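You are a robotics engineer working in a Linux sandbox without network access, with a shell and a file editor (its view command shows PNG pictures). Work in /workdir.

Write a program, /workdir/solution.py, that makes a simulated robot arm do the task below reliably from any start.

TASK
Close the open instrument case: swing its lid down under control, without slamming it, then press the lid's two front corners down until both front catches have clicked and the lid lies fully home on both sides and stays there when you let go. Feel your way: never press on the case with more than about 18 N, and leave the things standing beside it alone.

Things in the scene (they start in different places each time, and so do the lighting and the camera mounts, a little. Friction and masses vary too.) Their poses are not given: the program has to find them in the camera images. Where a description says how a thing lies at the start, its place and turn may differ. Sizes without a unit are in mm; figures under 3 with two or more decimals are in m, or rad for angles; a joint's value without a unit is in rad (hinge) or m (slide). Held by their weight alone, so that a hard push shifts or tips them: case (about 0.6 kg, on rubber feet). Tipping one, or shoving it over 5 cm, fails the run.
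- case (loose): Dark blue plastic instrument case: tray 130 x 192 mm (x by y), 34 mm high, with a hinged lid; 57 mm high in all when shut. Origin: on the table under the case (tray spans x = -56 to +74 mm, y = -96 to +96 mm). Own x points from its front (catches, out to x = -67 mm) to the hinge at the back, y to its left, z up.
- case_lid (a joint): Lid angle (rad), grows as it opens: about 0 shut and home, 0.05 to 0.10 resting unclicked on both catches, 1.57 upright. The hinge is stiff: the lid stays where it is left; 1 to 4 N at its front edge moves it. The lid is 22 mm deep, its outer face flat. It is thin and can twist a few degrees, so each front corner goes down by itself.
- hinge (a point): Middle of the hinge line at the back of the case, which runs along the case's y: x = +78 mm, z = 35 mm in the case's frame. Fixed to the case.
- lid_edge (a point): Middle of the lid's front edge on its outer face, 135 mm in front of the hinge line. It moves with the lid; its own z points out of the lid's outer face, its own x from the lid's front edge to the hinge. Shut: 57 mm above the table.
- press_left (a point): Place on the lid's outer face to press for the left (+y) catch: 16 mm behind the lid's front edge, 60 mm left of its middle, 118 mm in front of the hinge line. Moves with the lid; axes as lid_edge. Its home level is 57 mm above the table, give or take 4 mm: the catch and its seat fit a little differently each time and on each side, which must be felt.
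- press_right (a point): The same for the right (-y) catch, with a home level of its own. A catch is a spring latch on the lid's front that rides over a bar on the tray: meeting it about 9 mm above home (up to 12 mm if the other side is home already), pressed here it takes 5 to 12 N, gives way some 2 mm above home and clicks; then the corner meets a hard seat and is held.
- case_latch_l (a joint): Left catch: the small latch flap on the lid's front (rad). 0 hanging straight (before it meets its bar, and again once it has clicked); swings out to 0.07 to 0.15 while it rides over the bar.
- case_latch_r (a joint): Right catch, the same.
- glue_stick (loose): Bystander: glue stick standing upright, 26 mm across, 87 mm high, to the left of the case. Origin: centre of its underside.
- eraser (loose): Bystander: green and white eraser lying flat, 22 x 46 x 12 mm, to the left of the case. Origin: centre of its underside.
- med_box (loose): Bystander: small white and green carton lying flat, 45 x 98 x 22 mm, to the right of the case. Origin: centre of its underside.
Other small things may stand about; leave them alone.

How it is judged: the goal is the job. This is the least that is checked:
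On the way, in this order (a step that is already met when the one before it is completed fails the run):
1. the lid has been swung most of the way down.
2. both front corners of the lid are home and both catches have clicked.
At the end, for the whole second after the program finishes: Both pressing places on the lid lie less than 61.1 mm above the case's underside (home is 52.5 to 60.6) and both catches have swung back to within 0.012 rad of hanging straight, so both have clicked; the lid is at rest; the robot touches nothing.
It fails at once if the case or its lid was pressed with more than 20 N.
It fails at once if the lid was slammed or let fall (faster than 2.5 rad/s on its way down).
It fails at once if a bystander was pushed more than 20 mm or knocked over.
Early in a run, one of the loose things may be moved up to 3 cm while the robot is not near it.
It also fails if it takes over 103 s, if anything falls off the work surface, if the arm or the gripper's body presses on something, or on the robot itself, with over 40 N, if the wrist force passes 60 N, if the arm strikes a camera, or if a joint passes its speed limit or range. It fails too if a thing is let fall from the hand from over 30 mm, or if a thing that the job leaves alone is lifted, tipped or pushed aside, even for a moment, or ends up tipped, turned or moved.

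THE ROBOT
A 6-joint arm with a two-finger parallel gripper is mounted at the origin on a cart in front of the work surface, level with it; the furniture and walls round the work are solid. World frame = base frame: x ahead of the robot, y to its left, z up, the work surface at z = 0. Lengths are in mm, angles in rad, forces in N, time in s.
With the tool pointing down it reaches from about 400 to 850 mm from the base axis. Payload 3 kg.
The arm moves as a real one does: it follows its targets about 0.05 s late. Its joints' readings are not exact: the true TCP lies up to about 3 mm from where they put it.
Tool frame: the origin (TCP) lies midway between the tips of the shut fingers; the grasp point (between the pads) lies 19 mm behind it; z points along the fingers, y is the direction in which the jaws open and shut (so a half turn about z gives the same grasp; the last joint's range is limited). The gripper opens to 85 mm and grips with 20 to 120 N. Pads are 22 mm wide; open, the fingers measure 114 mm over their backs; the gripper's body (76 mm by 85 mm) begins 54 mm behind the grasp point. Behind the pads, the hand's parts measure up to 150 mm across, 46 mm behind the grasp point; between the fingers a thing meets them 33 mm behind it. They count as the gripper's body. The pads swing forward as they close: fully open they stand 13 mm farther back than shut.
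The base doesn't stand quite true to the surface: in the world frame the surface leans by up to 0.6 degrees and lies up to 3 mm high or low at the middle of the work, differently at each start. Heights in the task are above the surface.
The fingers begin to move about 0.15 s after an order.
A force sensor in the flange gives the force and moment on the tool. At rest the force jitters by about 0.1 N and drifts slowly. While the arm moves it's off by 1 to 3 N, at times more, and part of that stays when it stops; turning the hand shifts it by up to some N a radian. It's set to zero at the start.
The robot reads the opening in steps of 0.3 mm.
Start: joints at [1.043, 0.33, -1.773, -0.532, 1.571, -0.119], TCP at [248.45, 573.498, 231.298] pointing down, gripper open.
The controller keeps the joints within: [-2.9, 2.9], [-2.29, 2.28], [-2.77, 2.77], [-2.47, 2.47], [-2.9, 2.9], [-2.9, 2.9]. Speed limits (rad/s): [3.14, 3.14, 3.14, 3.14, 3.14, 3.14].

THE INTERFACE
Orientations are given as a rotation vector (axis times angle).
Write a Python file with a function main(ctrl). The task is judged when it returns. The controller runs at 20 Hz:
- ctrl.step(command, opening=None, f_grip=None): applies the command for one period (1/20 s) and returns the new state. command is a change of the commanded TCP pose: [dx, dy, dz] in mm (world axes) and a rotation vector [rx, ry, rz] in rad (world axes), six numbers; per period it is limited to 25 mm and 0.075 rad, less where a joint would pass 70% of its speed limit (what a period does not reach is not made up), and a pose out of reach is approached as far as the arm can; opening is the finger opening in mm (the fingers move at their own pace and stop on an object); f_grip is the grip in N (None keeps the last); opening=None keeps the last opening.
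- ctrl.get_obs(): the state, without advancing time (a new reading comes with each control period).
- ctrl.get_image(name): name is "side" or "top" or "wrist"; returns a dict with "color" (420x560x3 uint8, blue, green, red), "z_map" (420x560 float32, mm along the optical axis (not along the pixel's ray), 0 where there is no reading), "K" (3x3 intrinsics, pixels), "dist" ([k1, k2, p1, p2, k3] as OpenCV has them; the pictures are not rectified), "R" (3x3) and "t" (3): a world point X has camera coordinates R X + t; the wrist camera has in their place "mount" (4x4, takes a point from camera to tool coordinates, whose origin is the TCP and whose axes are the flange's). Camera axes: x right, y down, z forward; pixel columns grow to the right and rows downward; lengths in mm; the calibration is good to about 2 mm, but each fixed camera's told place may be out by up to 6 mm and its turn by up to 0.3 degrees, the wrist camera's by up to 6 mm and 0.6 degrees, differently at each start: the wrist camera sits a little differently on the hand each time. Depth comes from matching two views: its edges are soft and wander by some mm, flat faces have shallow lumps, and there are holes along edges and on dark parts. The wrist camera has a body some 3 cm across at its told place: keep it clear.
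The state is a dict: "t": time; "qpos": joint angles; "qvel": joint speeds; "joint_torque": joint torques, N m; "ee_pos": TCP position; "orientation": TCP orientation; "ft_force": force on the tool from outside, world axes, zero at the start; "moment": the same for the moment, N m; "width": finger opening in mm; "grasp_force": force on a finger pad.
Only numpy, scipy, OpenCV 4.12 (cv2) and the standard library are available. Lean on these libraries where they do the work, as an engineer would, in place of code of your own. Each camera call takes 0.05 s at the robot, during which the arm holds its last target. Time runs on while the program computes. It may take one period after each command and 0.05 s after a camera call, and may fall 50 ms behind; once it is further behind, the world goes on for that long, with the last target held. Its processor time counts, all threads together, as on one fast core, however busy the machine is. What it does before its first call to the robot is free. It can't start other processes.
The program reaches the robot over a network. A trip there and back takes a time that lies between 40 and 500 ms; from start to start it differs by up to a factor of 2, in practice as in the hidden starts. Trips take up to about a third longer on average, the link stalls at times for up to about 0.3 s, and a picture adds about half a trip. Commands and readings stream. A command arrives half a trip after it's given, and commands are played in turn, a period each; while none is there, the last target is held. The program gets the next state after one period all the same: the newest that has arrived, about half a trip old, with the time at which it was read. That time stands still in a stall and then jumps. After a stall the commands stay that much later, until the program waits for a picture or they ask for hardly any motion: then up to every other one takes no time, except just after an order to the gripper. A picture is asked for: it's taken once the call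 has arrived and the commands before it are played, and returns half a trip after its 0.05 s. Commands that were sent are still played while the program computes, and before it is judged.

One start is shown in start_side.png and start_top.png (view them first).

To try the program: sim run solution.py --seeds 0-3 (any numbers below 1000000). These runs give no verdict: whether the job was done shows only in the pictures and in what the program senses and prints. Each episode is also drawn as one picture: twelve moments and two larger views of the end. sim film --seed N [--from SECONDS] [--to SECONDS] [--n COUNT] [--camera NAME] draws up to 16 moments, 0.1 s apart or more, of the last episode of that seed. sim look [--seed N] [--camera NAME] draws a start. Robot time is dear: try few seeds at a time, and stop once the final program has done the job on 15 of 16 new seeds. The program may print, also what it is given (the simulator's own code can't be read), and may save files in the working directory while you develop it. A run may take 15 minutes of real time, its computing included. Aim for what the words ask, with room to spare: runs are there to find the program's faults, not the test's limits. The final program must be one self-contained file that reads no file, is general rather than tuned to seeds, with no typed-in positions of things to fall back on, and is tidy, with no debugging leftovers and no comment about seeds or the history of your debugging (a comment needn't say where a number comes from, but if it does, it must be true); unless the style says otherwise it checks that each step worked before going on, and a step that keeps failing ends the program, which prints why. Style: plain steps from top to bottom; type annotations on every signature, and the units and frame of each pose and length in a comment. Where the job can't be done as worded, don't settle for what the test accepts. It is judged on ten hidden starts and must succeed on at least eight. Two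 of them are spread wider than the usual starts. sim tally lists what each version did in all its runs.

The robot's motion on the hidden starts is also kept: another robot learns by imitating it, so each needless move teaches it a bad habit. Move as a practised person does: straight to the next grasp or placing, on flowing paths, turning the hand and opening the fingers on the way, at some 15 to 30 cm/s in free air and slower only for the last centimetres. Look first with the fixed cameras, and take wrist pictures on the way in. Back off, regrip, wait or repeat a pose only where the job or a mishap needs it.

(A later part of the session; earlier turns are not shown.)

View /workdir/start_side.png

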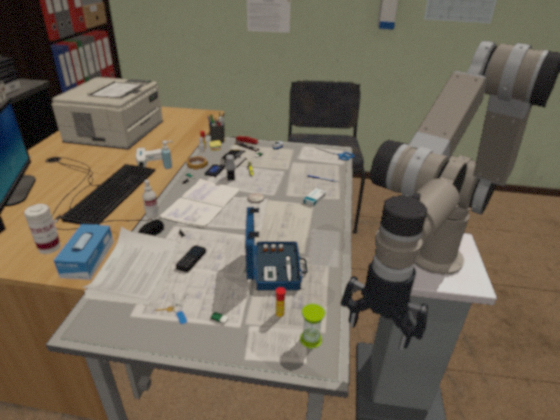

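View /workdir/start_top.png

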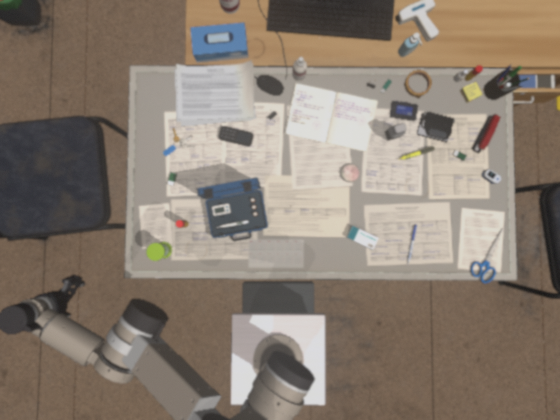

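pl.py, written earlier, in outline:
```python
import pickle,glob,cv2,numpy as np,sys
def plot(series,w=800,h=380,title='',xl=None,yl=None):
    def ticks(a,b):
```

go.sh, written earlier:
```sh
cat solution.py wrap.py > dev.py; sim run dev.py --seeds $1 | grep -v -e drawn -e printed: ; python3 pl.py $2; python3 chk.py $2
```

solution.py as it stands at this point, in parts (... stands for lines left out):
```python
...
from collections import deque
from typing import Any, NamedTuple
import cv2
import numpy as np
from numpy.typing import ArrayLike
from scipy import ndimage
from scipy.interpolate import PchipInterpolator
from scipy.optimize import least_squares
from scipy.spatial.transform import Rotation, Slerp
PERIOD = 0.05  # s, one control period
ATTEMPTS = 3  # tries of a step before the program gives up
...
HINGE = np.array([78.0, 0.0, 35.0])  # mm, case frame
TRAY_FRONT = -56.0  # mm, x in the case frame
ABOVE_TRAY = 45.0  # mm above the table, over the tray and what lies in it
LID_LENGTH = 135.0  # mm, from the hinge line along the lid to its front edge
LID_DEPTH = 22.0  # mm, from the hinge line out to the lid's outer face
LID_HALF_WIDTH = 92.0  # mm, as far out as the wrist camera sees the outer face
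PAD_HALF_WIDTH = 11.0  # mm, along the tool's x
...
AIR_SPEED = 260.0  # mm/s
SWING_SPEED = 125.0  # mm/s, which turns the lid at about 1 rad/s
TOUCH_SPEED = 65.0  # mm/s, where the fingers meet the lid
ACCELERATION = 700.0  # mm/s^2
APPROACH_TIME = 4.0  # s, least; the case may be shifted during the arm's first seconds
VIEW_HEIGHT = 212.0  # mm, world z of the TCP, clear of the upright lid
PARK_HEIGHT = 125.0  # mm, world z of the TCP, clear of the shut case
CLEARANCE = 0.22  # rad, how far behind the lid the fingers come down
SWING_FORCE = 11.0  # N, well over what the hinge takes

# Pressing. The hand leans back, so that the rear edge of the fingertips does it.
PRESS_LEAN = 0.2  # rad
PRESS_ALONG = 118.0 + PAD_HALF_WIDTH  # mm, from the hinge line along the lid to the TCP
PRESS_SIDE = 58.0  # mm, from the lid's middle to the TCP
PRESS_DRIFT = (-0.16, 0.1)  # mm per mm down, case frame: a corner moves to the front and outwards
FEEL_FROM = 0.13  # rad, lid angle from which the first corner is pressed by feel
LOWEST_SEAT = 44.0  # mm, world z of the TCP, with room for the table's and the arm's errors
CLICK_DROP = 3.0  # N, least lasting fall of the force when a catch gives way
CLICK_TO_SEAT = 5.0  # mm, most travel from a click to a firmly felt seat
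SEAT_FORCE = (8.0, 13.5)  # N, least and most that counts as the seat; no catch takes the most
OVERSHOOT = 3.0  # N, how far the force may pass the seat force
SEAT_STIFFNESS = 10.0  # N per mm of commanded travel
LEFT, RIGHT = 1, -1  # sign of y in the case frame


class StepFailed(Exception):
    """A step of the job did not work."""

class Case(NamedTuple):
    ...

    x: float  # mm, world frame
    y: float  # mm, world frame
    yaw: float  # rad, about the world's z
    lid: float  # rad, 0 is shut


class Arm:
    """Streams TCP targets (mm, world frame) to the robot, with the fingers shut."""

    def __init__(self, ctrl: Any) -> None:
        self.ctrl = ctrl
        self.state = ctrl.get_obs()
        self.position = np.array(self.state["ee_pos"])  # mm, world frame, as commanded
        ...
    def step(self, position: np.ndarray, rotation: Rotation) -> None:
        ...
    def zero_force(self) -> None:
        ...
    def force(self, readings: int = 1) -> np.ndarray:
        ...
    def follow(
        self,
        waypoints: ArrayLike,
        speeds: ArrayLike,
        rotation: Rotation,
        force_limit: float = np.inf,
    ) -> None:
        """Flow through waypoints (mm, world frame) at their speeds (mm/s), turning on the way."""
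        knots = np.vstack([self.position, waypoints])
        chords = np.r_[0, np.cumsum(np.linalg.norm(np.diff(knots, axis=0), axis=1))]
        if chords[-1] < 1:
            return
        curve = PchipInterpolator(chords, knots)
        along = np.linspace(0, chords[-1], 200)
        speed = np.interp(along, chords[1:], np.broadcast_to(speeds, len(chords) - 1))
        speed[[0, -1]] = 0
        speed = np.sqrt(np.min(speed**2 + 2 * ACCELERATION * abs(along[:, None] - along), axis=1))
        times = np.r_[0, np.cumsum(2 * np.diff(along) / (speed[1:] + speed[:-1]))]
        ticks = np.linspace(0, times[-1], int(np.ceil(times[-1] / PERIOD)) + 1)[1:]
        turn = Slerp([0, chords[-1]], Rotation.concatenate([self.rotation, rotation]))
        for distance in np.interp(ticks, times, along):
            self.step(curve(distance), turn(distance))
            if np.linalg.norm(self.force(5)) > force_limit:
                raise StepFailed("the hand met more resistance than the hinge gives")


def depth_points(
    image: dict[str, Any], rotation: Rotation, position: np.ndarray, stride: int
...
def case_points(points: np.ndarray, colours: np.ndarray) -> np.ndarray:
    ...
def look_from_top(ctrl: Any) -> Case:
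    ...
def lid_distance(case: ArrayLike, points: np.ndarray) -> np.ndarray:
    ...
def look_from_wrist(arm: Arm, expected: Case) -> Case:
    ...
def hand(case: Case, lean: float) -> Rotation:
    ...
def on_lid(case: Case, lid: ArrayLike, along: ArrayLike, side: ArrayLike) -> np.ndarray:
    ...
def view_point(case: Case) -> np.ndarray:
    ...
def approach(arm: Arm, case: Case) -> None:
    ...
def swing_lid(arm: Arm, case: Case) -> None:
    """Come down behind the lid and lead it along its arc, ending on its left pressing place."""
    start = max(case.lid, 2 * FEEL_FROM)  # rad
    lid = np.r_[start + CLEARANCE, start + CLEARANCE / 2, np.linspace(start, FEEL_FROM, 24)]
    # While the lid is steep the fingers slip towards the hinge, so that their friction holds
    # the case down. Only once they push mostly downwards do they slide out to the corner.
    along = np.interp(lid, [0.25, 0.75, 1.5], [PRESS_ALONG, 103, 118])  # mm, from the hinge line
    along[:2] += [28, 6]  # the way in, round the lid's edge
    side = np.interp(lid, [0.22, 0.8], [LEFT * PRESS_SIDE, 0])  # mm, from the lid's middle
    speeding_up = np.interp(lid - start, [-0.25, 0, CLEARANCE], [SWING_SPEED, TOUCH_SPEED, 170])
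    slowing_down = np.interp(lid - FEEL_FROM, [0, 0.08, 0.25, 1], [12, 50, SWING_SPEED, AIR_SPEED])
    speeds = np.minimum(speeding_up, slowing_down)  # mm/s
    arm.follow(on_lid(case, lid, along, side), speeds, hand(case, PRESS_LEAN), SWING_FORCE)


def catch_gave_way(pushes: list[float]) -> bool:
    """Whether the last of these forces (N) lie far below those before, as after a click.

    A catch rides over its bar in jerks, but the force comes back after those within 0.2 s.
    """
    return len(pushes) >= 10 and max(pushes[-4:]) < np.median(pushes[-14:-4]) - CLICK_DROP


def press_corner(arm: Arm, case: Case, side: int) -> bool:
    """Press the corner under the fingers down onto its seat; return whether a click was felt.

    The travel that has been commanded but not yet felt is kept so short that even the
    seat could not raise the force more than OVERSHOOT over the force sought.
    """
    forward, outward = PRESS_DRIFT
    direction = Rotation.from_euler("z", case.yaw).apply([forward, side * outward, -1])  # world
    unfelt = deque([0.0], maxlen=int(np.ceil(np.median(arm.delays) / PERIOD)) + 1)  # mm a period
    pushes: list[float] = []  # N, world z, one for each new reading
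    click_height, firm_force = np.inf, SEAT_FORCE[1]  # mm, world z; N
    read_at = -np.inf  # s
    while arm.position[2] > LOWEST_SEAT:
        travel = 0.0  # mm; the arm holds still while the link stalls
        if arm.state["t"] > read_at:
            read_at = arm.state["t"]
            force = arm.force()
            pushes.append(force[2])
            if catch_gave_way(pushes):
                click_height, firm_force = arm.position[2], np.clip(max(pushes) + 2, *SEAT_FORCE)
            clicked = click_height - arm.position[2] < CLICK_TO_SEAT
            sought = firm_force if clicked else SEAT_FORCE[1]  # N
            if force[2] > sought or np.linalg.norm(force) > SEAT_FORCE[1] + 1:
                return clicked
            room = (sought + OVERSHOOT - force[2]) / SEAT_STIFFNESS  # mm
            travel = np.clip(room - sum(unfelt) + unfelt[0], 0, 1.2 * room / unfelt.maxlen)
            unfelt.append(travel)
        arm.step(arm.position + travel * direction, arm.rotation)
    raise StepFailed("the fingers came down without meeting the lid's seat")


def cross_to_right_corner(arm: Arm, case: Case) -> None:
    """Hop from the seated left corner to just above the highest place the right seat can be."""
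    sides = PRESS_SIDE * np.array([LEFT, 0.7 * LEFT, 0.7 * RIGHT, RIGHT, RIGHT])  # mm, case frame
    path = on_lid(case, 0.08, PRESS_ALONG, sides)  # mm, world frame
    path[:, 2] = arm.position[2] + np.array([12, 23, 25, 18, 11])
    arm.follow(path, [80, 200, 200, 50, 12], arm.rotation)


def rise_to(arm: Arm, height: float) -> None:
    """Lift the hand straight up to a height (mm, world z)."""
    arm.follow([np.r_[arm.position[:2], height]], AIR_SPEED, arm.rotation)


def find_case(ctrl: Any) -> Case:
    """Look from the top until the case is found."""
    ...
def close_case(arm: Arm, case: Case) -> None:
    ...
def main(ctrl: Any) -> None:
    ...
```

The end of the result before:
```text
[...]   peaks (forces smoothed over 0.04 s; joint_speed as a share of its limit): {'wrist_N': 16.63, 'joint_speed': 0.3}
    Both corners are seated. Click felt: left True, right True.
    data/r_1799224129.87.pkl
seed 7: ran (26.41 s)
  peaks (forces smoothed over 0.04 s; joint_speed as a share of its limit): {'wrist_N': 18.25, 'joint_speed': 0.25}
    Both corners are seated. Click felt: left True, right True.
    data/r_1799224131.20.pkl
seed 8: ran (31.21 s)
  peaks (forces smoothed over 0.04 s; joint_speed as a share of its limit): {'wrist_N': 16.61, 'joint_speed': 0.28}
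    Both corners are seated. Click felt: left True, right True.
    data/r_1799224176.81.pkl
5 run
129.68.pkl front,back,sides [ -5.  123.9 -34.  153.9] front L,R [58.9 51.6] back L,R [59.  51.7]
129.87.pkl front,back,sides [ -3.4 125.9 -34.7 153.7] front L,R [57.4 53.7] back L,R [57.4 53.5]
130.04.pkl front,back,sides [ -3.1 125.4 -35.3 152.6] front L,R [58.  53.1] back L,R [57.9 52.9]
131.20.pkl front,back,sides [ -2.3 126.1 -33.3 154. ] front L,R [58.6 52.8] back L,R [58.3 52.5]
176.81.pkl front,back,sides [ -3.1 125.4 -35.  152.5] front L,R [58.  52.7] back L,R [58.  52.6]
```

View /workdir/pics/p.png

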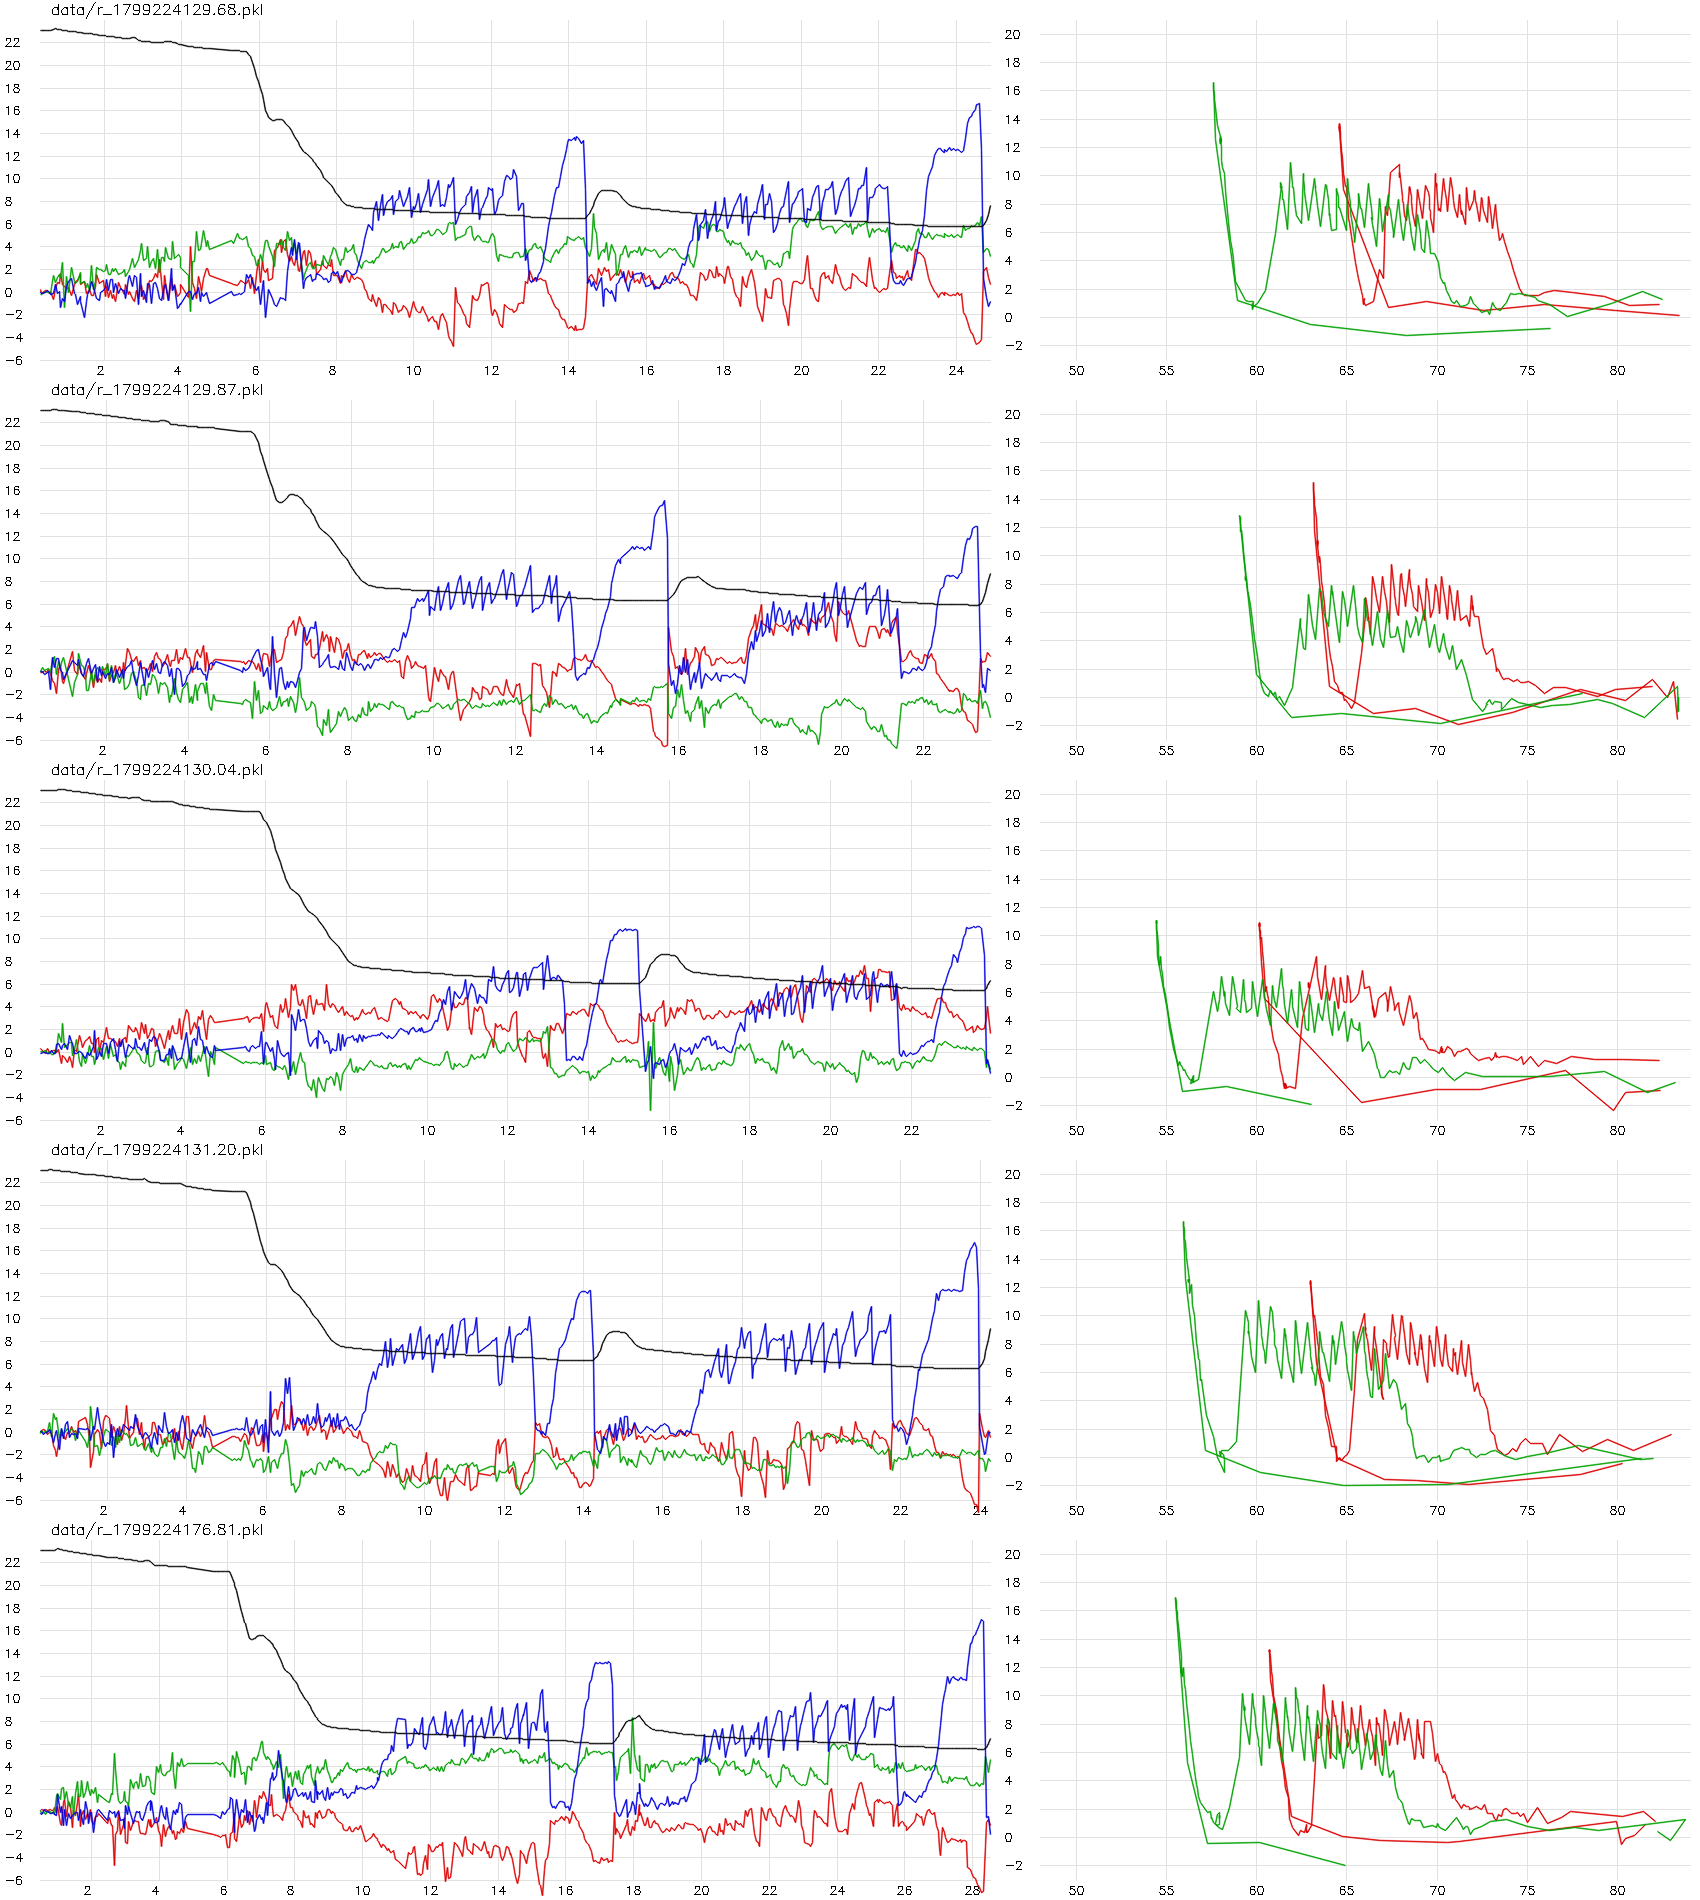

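```bash
cd /workdir; python3 - <<'E'
s=open('solution.py').read()
a=s.index('CLICK_DROP ='); b=s.index('SEAT_STIFFNESS =')
s=s[:a]+'''CLICK_DROP = 2.5  # N, least lasting fall of the force when a catch gives way
FEEL_WINDOW = 4.0  # mm of travel, within which a click is followed by the seat
SEAT_RISE = 6.0  # N, a rise within that window that is the seat if a click came first
HARD_RISE = 12.5  # N, a rise within that window that only the seat gives
OVERSHOOT = 3.5  # N, how far the force may pass the rise sought
STUCK_FORCE = 16.0  # N, well over what a catch takes
FORCE_CEILING = 17.0  # N
'''+s[b:]
s=s.replace("(-0.16, 0.1)","(-0.2, 0.1)")
a=s.index('def catch_gave_way'); b=s.index('def cross_to_right')
s=s[:a]+'''def catch_gave_way(pushes: list[float]) -> bool:
    """Whether the last of these forces (N) lie far below those before, as after a click.

    A catch rides over its bar in jerks, but those dips are shallower and shorter.
    """
    if len(pushes) < 8:
        return False
    riding = np.median(pushes[-13:-3])  # N
    return max(pushes[-3:]) < min(0.45 * riding, riding - CLICK_DROP)


def press_corner(arm: Arm, case: Case, side: int) -> bool:
    """Press the corner under the fingers down onto its seat; return whether a click was felt.

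    Readings come late, so the travel that has been commanded but not yet felt is kept
    short enough that even the seat could not raise the force over the ceiling.
    """
    forward, outward = PRESS_DRIFT
    drift = [forward, side * outward, -1]  # mm per mm down, case frame
    direction = Rotation.from_euler("z", case.yaw).apply(drift)  # mm per mm down, world frame
    periods_late = int(np.ceil(np.median(arm.delays) / PERIOD)) + 1
    unfelt = deque([0.0], maxlen=periods_late)  # mm down in each of the latest periods
    heights: list[float] = []  # mm, world z of the TCP, one for each new reading
    pushes: list[float] = []  # N, world z, one for each new reading
    click_height = np.inf  # mm, world z of the TCP
    read_at = -np.inf  # s
    while arm.position[2] > LOWEST_SEAT:
        travel = 0.0  # mm down; the arm holds still while the link stalls
        if arm.state["t"] > read_at:
            read_at, height, force = arm.state["t"], arm.state["ee_pos"][2], arm.force()
            heights.append(height)
            pushes.append(force[2])
            if catch_gave_way(pushes):
                click_height = height
            clicked = click_height - height < FEEL_WINDOW
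            least = np.min(pushes, where=np.less(heights, height + FEEL_WINDOW), initial=np.inf)
            seat_force = least + (SEAT_RISE if clicked else HARD_RISE)  # N
            if force[2] > seat_force:
                return clicked
            if np.linalg.norm(force) > STUCK_FORCE:
                raise StepFailed("a catch does not give way")
            room = (min(seat_force + OVERSHOOT, FORCE_CEILING) - force[2]) / SEAT_STIFFNESS  # mm
            travel = np.clip(room - sum(unfelt) + unfelt[0], 0, 1.2 * room / periods_late)
            unfelt.append(travel)
        arm.step(arm.position + travel * direction, arm.rotation)
    raise StepFailed("the fingers came down without meeting the lid's seat")


'''+s[b:]
open('solution.py','w').write(s)
E
sim film --seed 6 --from 6 --to 8.6 --n 12 --camera side; sh go.sh 7-11 5
```

View /workdir/pics/p.png

```text
picture: /workdir/pics/part_0_6.png
seed 7: ran (25.39 s)
  peaks (forces smoothed over 0.04 s; joint_speed as a share of its limit): {'wrist_N': 10.07, 'joint_speed': 0.24}
    Both corners are seated. Click felt: left True, right True.
    data/r_1799224275.14.pkl
seed 8: ran (30.5 s)
  peaks (forces smoothed over 0.04 s; joint_speed as a share of its limit): {'wrist_N': 9.8, 'joint_speed': 0.28}
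    Both corners are seated. Click felt: left True, right True.
    data/r_1799224281.32.pkl
seed 9: ran (26.68 s)
  peaks (forces smoothed over 0.04 s; joint_speed as a share of its limit): {'wrist_N': 11.94, 'joint_speed': 0.21}
    Both corners are seated. Click felt: left True, right True.
    data/r_1799224279.00.pkl
seed 10: ran (28.46 s)
  peaks (forces smoothed over 0.04 s; joint_speed as a share of its limit): {'wrist_N': 10.16, 'joint_speed': 0.28}
    Both corners are seated. Click felt: left True, right True.
    data/r_1799224281.67.pkl
seed 11: ran (26.53 s)
  peaks (forces smoothed over 0.04 s; joint_speed as a share of its limit): {'wrist_N': 10.59, 'joint_speed': 0.32}
    Both corners are seated. Click felt: left True, right True.
    data/r_1799224309.71.pkl
5 run
275.14.pkl front,back,sides [ -1.6 126.4 -33.5 153.6] front L,R [58.6 52.8] back L,R [58.3 52.5]
279.00.pkl front,back,sides [ -2.1 125.5 -34.1 154.2] front L,R [58.6 52.3] back L,R [58.7 52.2]
281.32.pkl front,back,sides [ -1.5 125.6 -35.5 152.1] front L,R [58.1 52.9] back L,R [58.  52.6]
281.67.pkl front,back,sides [ -2.6 125.5 -34.6 152.8] front L,R [58.6 51.7] back L,R [58.8 51.9]
309.71.pkl front,back,sides [ -2.5 125.8 -33.9 154.3] front L,R [58.  53.4] back L,R [57.9 53.1]
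```

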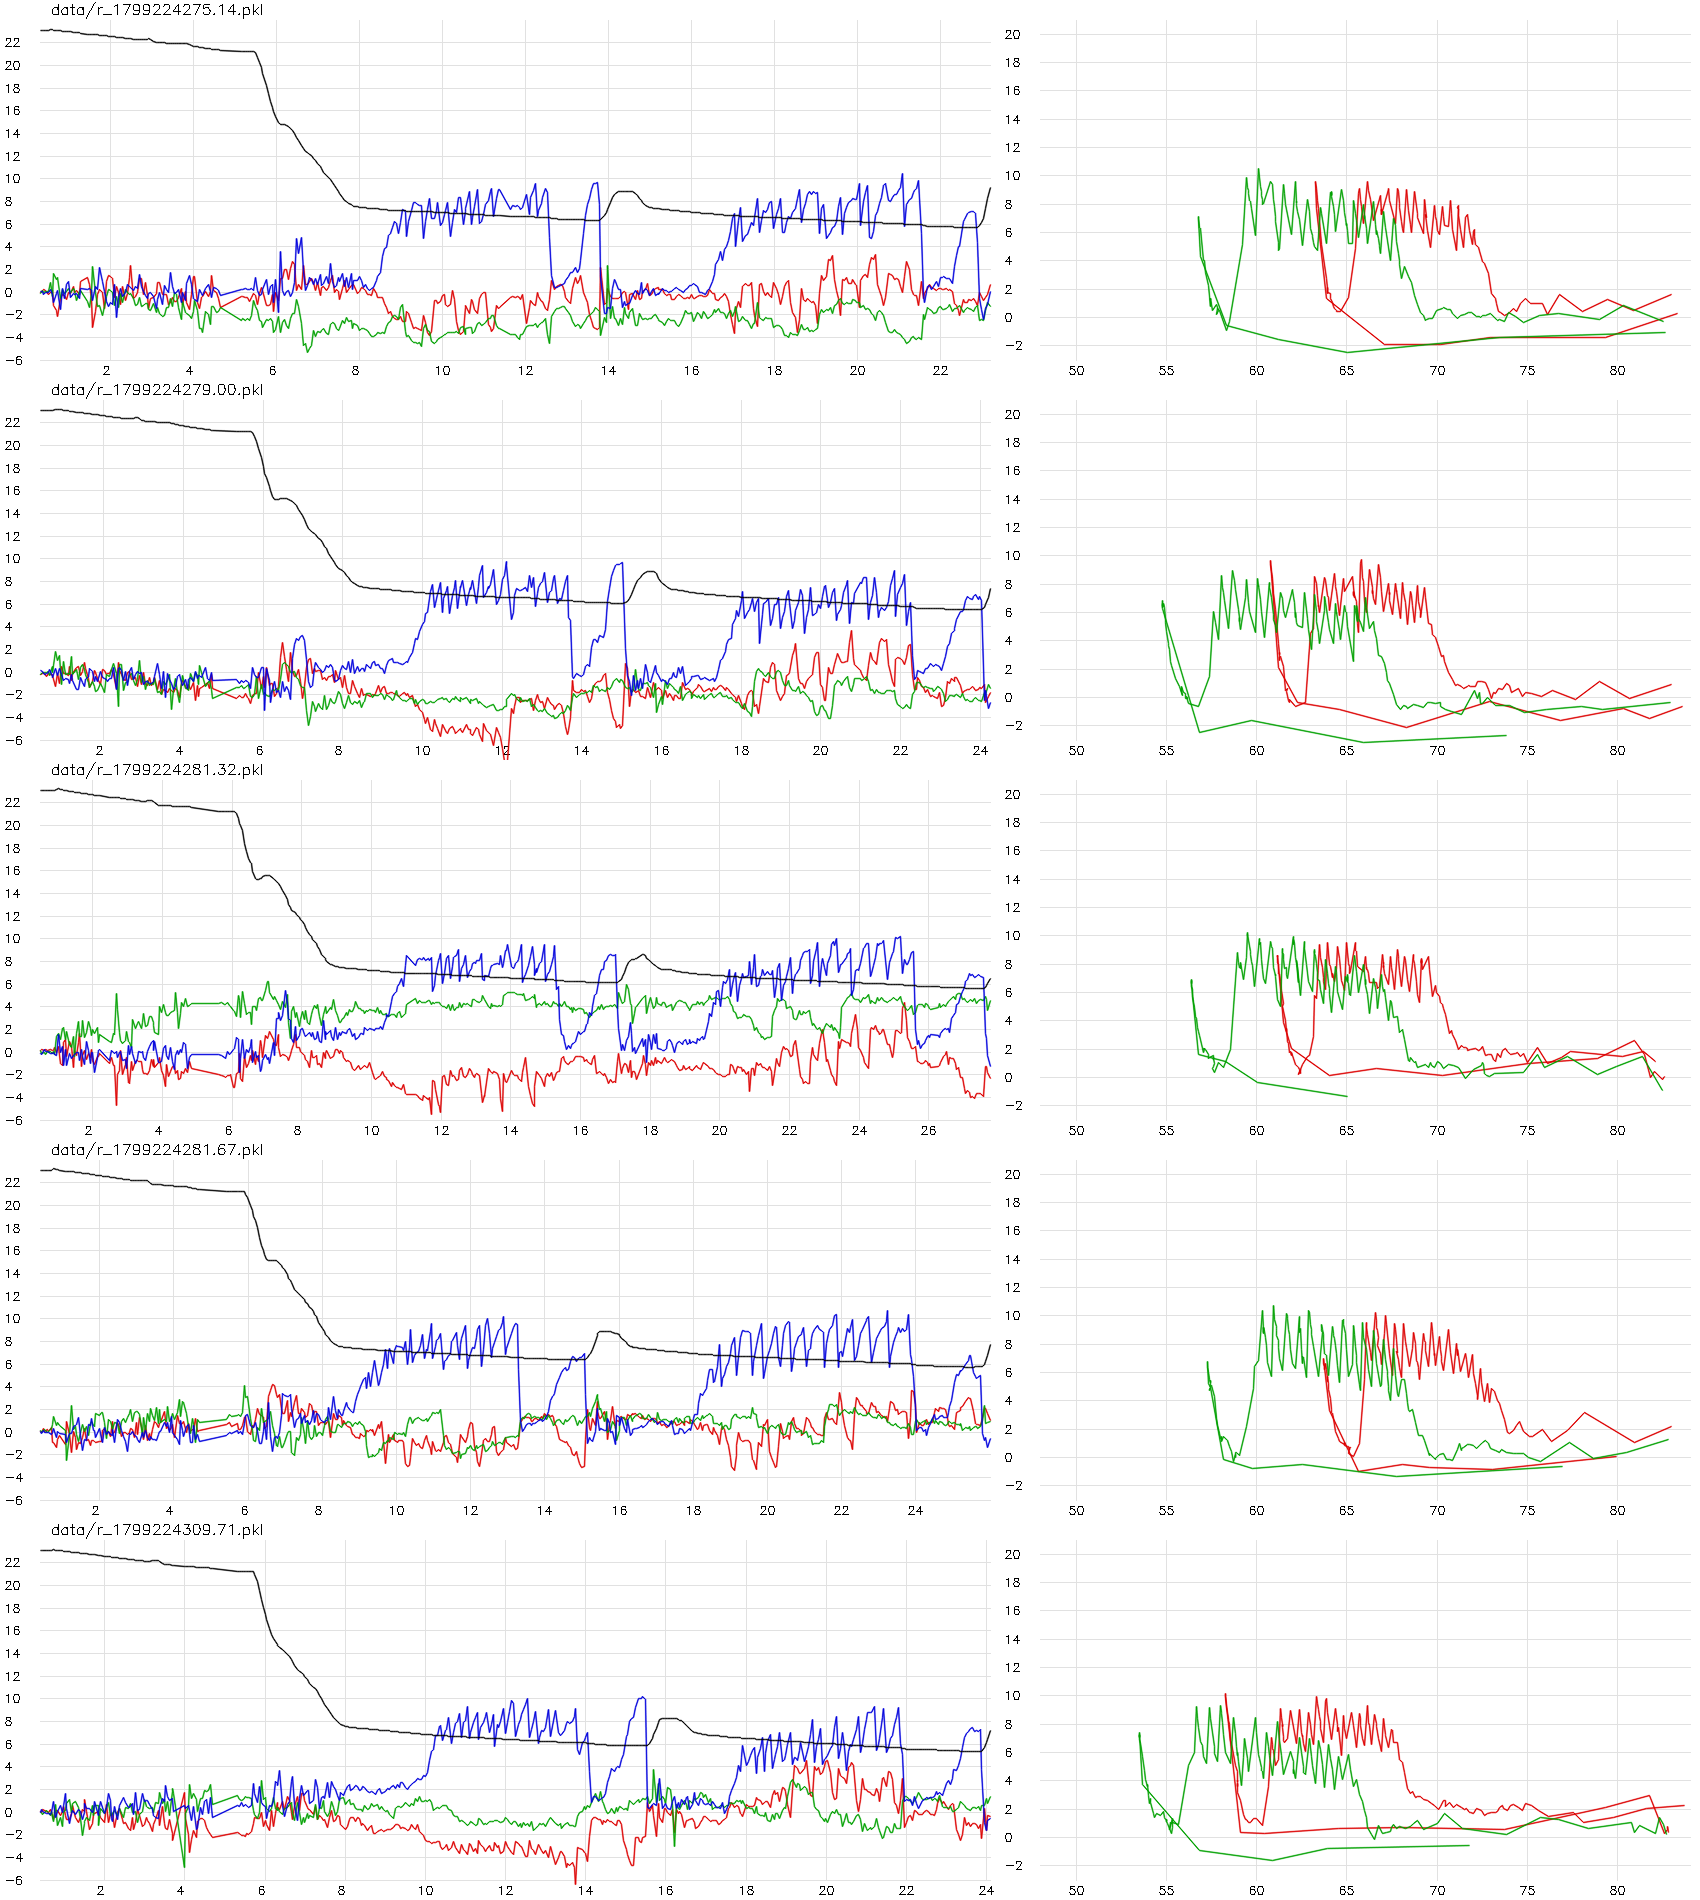

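View /workdir/pics/part_0_6.png

```bash
cd /workdir; sim film --seed 8 --from 6.4 --to 8.6 --n 12 --camera wrist
cat > t6.py <<'E'
from pl import *
rows=[]
for f in sorted(glob.glob('data/r_*'))[-6:]:
    L=load(f);i=L['imgs'][1][3];s=slice(i-5,i+75);t,p,F=L['t'][s],L['p'][s],L['F'][s]-np.median(L['F'][i-8:i],0)
    c=L['c'][s];v=np.linalg.norm(np.diff(c,axis=0),axis=1)*20
    rows.append(np.hstack([plot([(t,F[:,0]),(t,F[:,1]),(t,F[:,2]),(t[1:],v/20)],600,300),plot([(p[:,0],p[:,2])],300,300)]))
cv2.imwrite('pics/p.png',np.vstack([np.hstack(rows[i:i+2]) for i in (0,2,4)]))
E
python3 t6.py
```

View /workdir/pics/p.png

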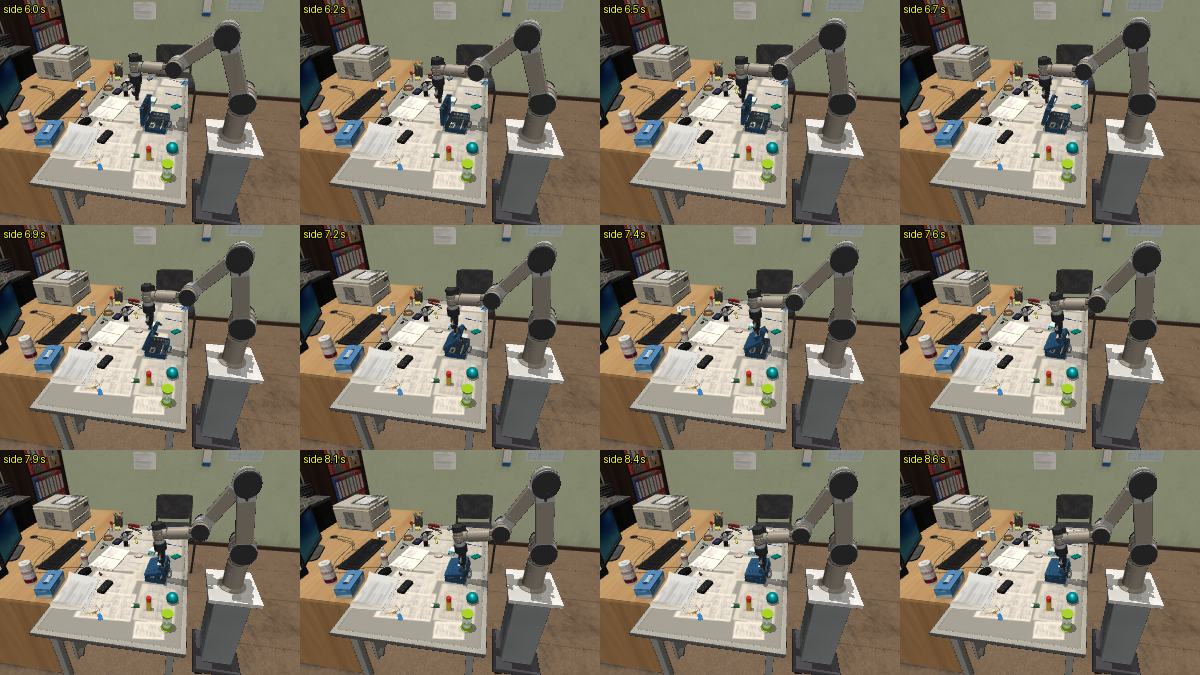

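```text
picture: /workdir/pics/part_1_8.png
```

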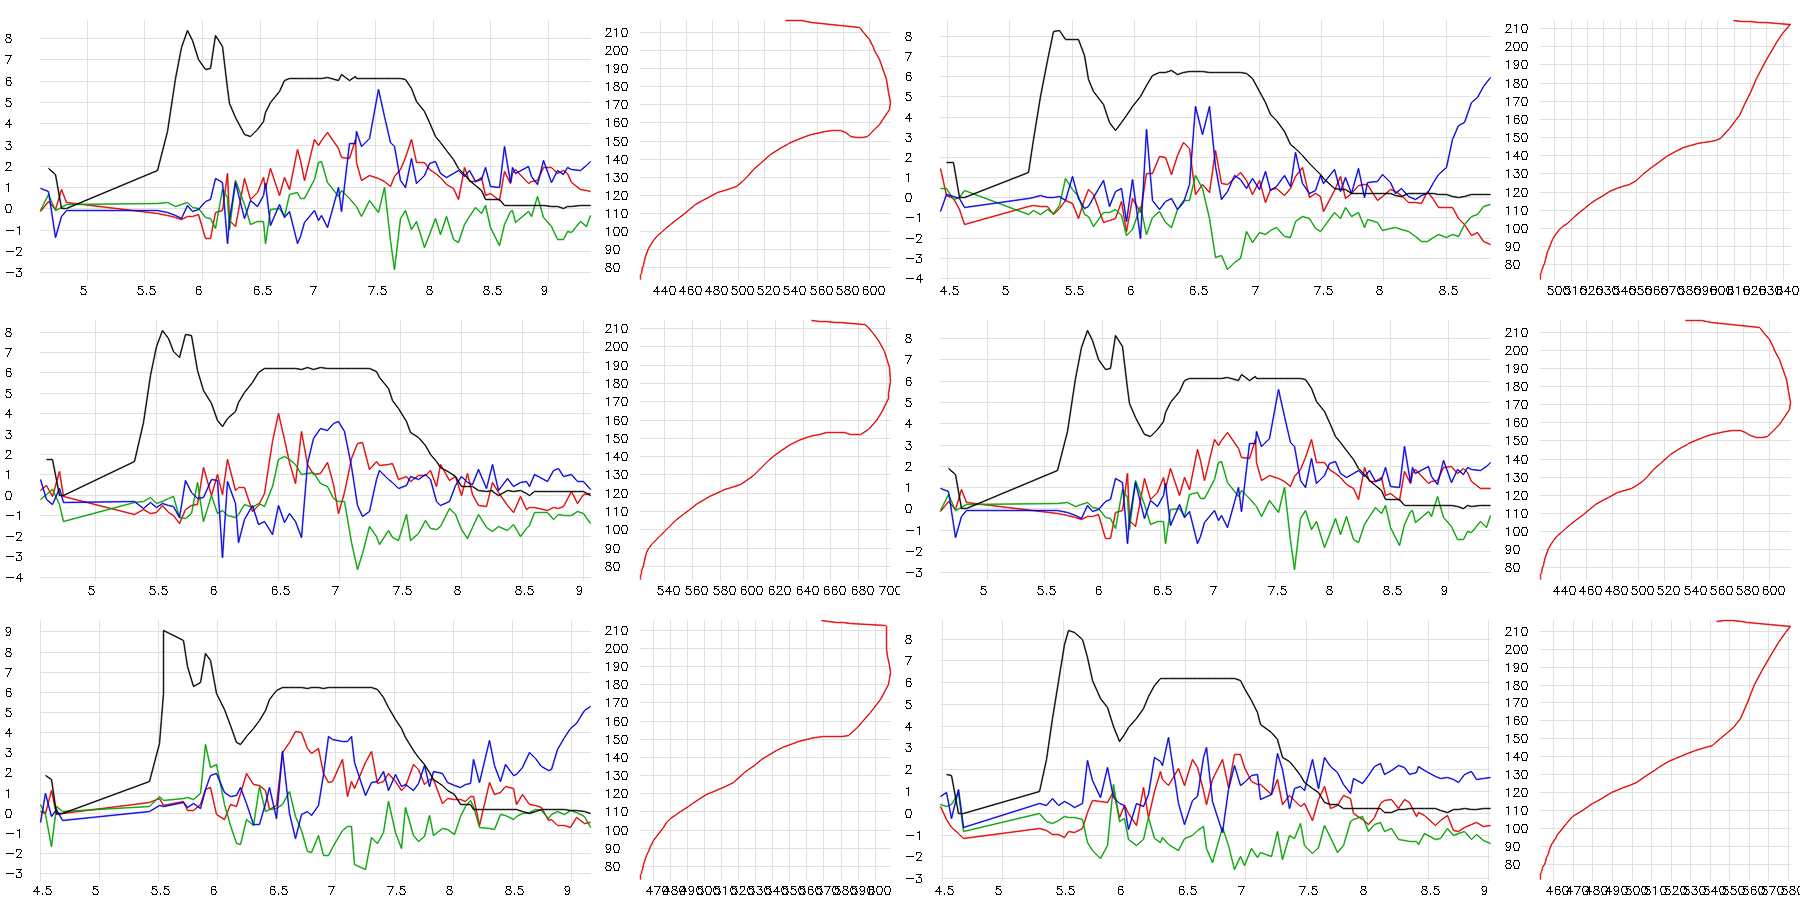

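View /workdir/pics/part_1_8.png

```bash
cd /workdir; python3 - <<'E'
s=open('solution.py').read()
s=s.replace("np.interp(lid, [0.25, 0.75, 1.5], [PRESS_ALONG, 103, 118])  # mm, from the hinge line","np.interp(lid, [0.22, 0.7, 1.15, 1.55], [PRESS_ALONG, 99, 103, 119])  # mm from hinge")
s=s.replace("along[:2] += [28, 6]  # the way in, round the lid's edge","along[:2] = [146, along[2] + 10]  # the way in, round the lid's edge")
s=s.replace("[0.22, 0.8], [LEFT","[0.2, 0.75], [LEFT")
a=s.index('        knots = np.vstack'); b=s.index('            if np.linalg.norm(self.force(5))')
s=s[:a]+'''        knots = np.vstack([self.position, waypoints])  # mm, world frame
        chords = path_lengths(knots)  # mm; the curve's parameter at each knot
        if chords[-1] < 1:
            return
        curve = PchipInterpolator(chords, knots)
        samples = np.linspace(0, chords[-1], 200)
        lengths = path_lengths(curve(samples))  # mm
        speed = np.interp(samples, chords[1:], np.broadcast_to(speeds, len(chords) - 1))  # mm/s
        speed[[0, -1]] = 0
        reachable = np.sqrt(speed**2 + 2 * ACCELERATION * abs(lengths[:, None] - lengths))
        speed = reachable.min(axis=1)
        times = np.r_[0, np.cumsum(2 * np.diff(lengths) / (speed[1:] + speed[:-1]))]  # s
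        ticks = np.linspace(0, times[-1], int(np.ceil(times[-1] / PERIOD)) + 1)[1:]  # s
        turn = Slerp([0, chords[-1]], Rotation.concatenate([self.rotation, rotation]))
        for sample in np.interp(ticks, times, samples):
            self.step(curve(sample), turn(sample))
'''+s[b:]
s=s.replace('''class Arm:''','''def path_lengths(points: np.ndarray) -> np.ndarray:
    """Distance (mm) from the first of these points (mm, world frame) along them to each."""
    return np.r_[0, np.cumsum(np.linalg.norm(np.diff(points, axis=0), axis=1))]


class Arm:''')
open('solution.py','w').write(s)
E
sh go.sh 8-9 2; sh go.sh 6 1; sed -i 's/\[-6:\]/[-4:]/; s/(0,2,4)/(0,2)/' t6.py; python3 t6.py
```

View /workdir/pics/p.png

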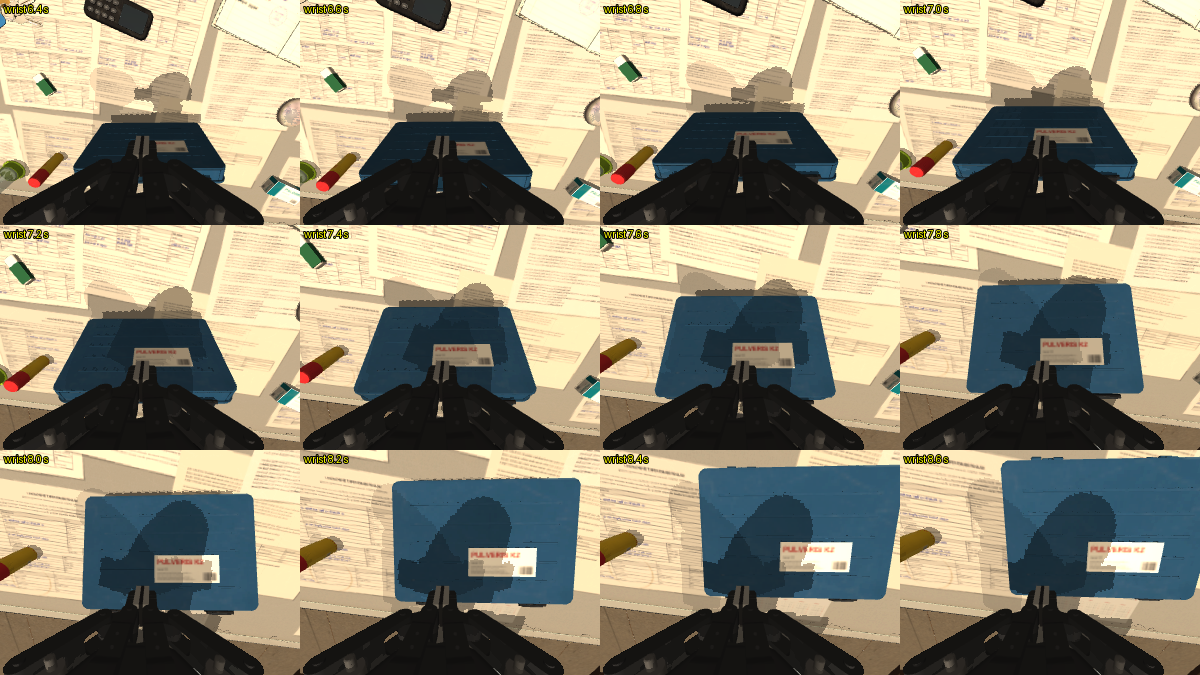

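```text
seed 8: ran (30.22 s)
  peaks (forces smoothed over 0.04 s; joint_speed as a share of its limit): {'wrist_N': 9.84, 'joint_speed': 0.28}
    Both corners are seated. Click felt: left True, right True.
    data/r_1799224441.78.pkl
seed 9: ran (26.85 s)
  peaks (forces smoothed over 0.04 s; joint_speed as a share of its limit): {'wrist_N': 11.82, 'joint_speed': 0.2}
    Both corners are seated. Click felt: left True, right True.
    data/r_1799224433.32.pkl
2 run
433.32.pkl front,back,sides [ -2.1 125.5 -34.1 154.1] front L,R [58.6 52.2] back L,R [58.7 52.3]
441.78.pkl front,back,sides [ -1.7 125.5 -35.4 151.8] front L,R [58.1 52.7] back L,R [58.1 52.6]
seed 6: ran (26.58 s)
  peaks (forces smoothed over 0.04 s; joint_speed as a share of its limit): {'wrist_N': 9.53, 'joint_speed': 0.29}
    Both corners are seated. Click felt: left True, right True.
    data/r_1799224504.49.pkl
1 run
504.49.pkl front,back,sides [ -2.7 126.5 -34.5 153.9] front L,R [57.6 54. ] back L,R [57.3 53.8]
```

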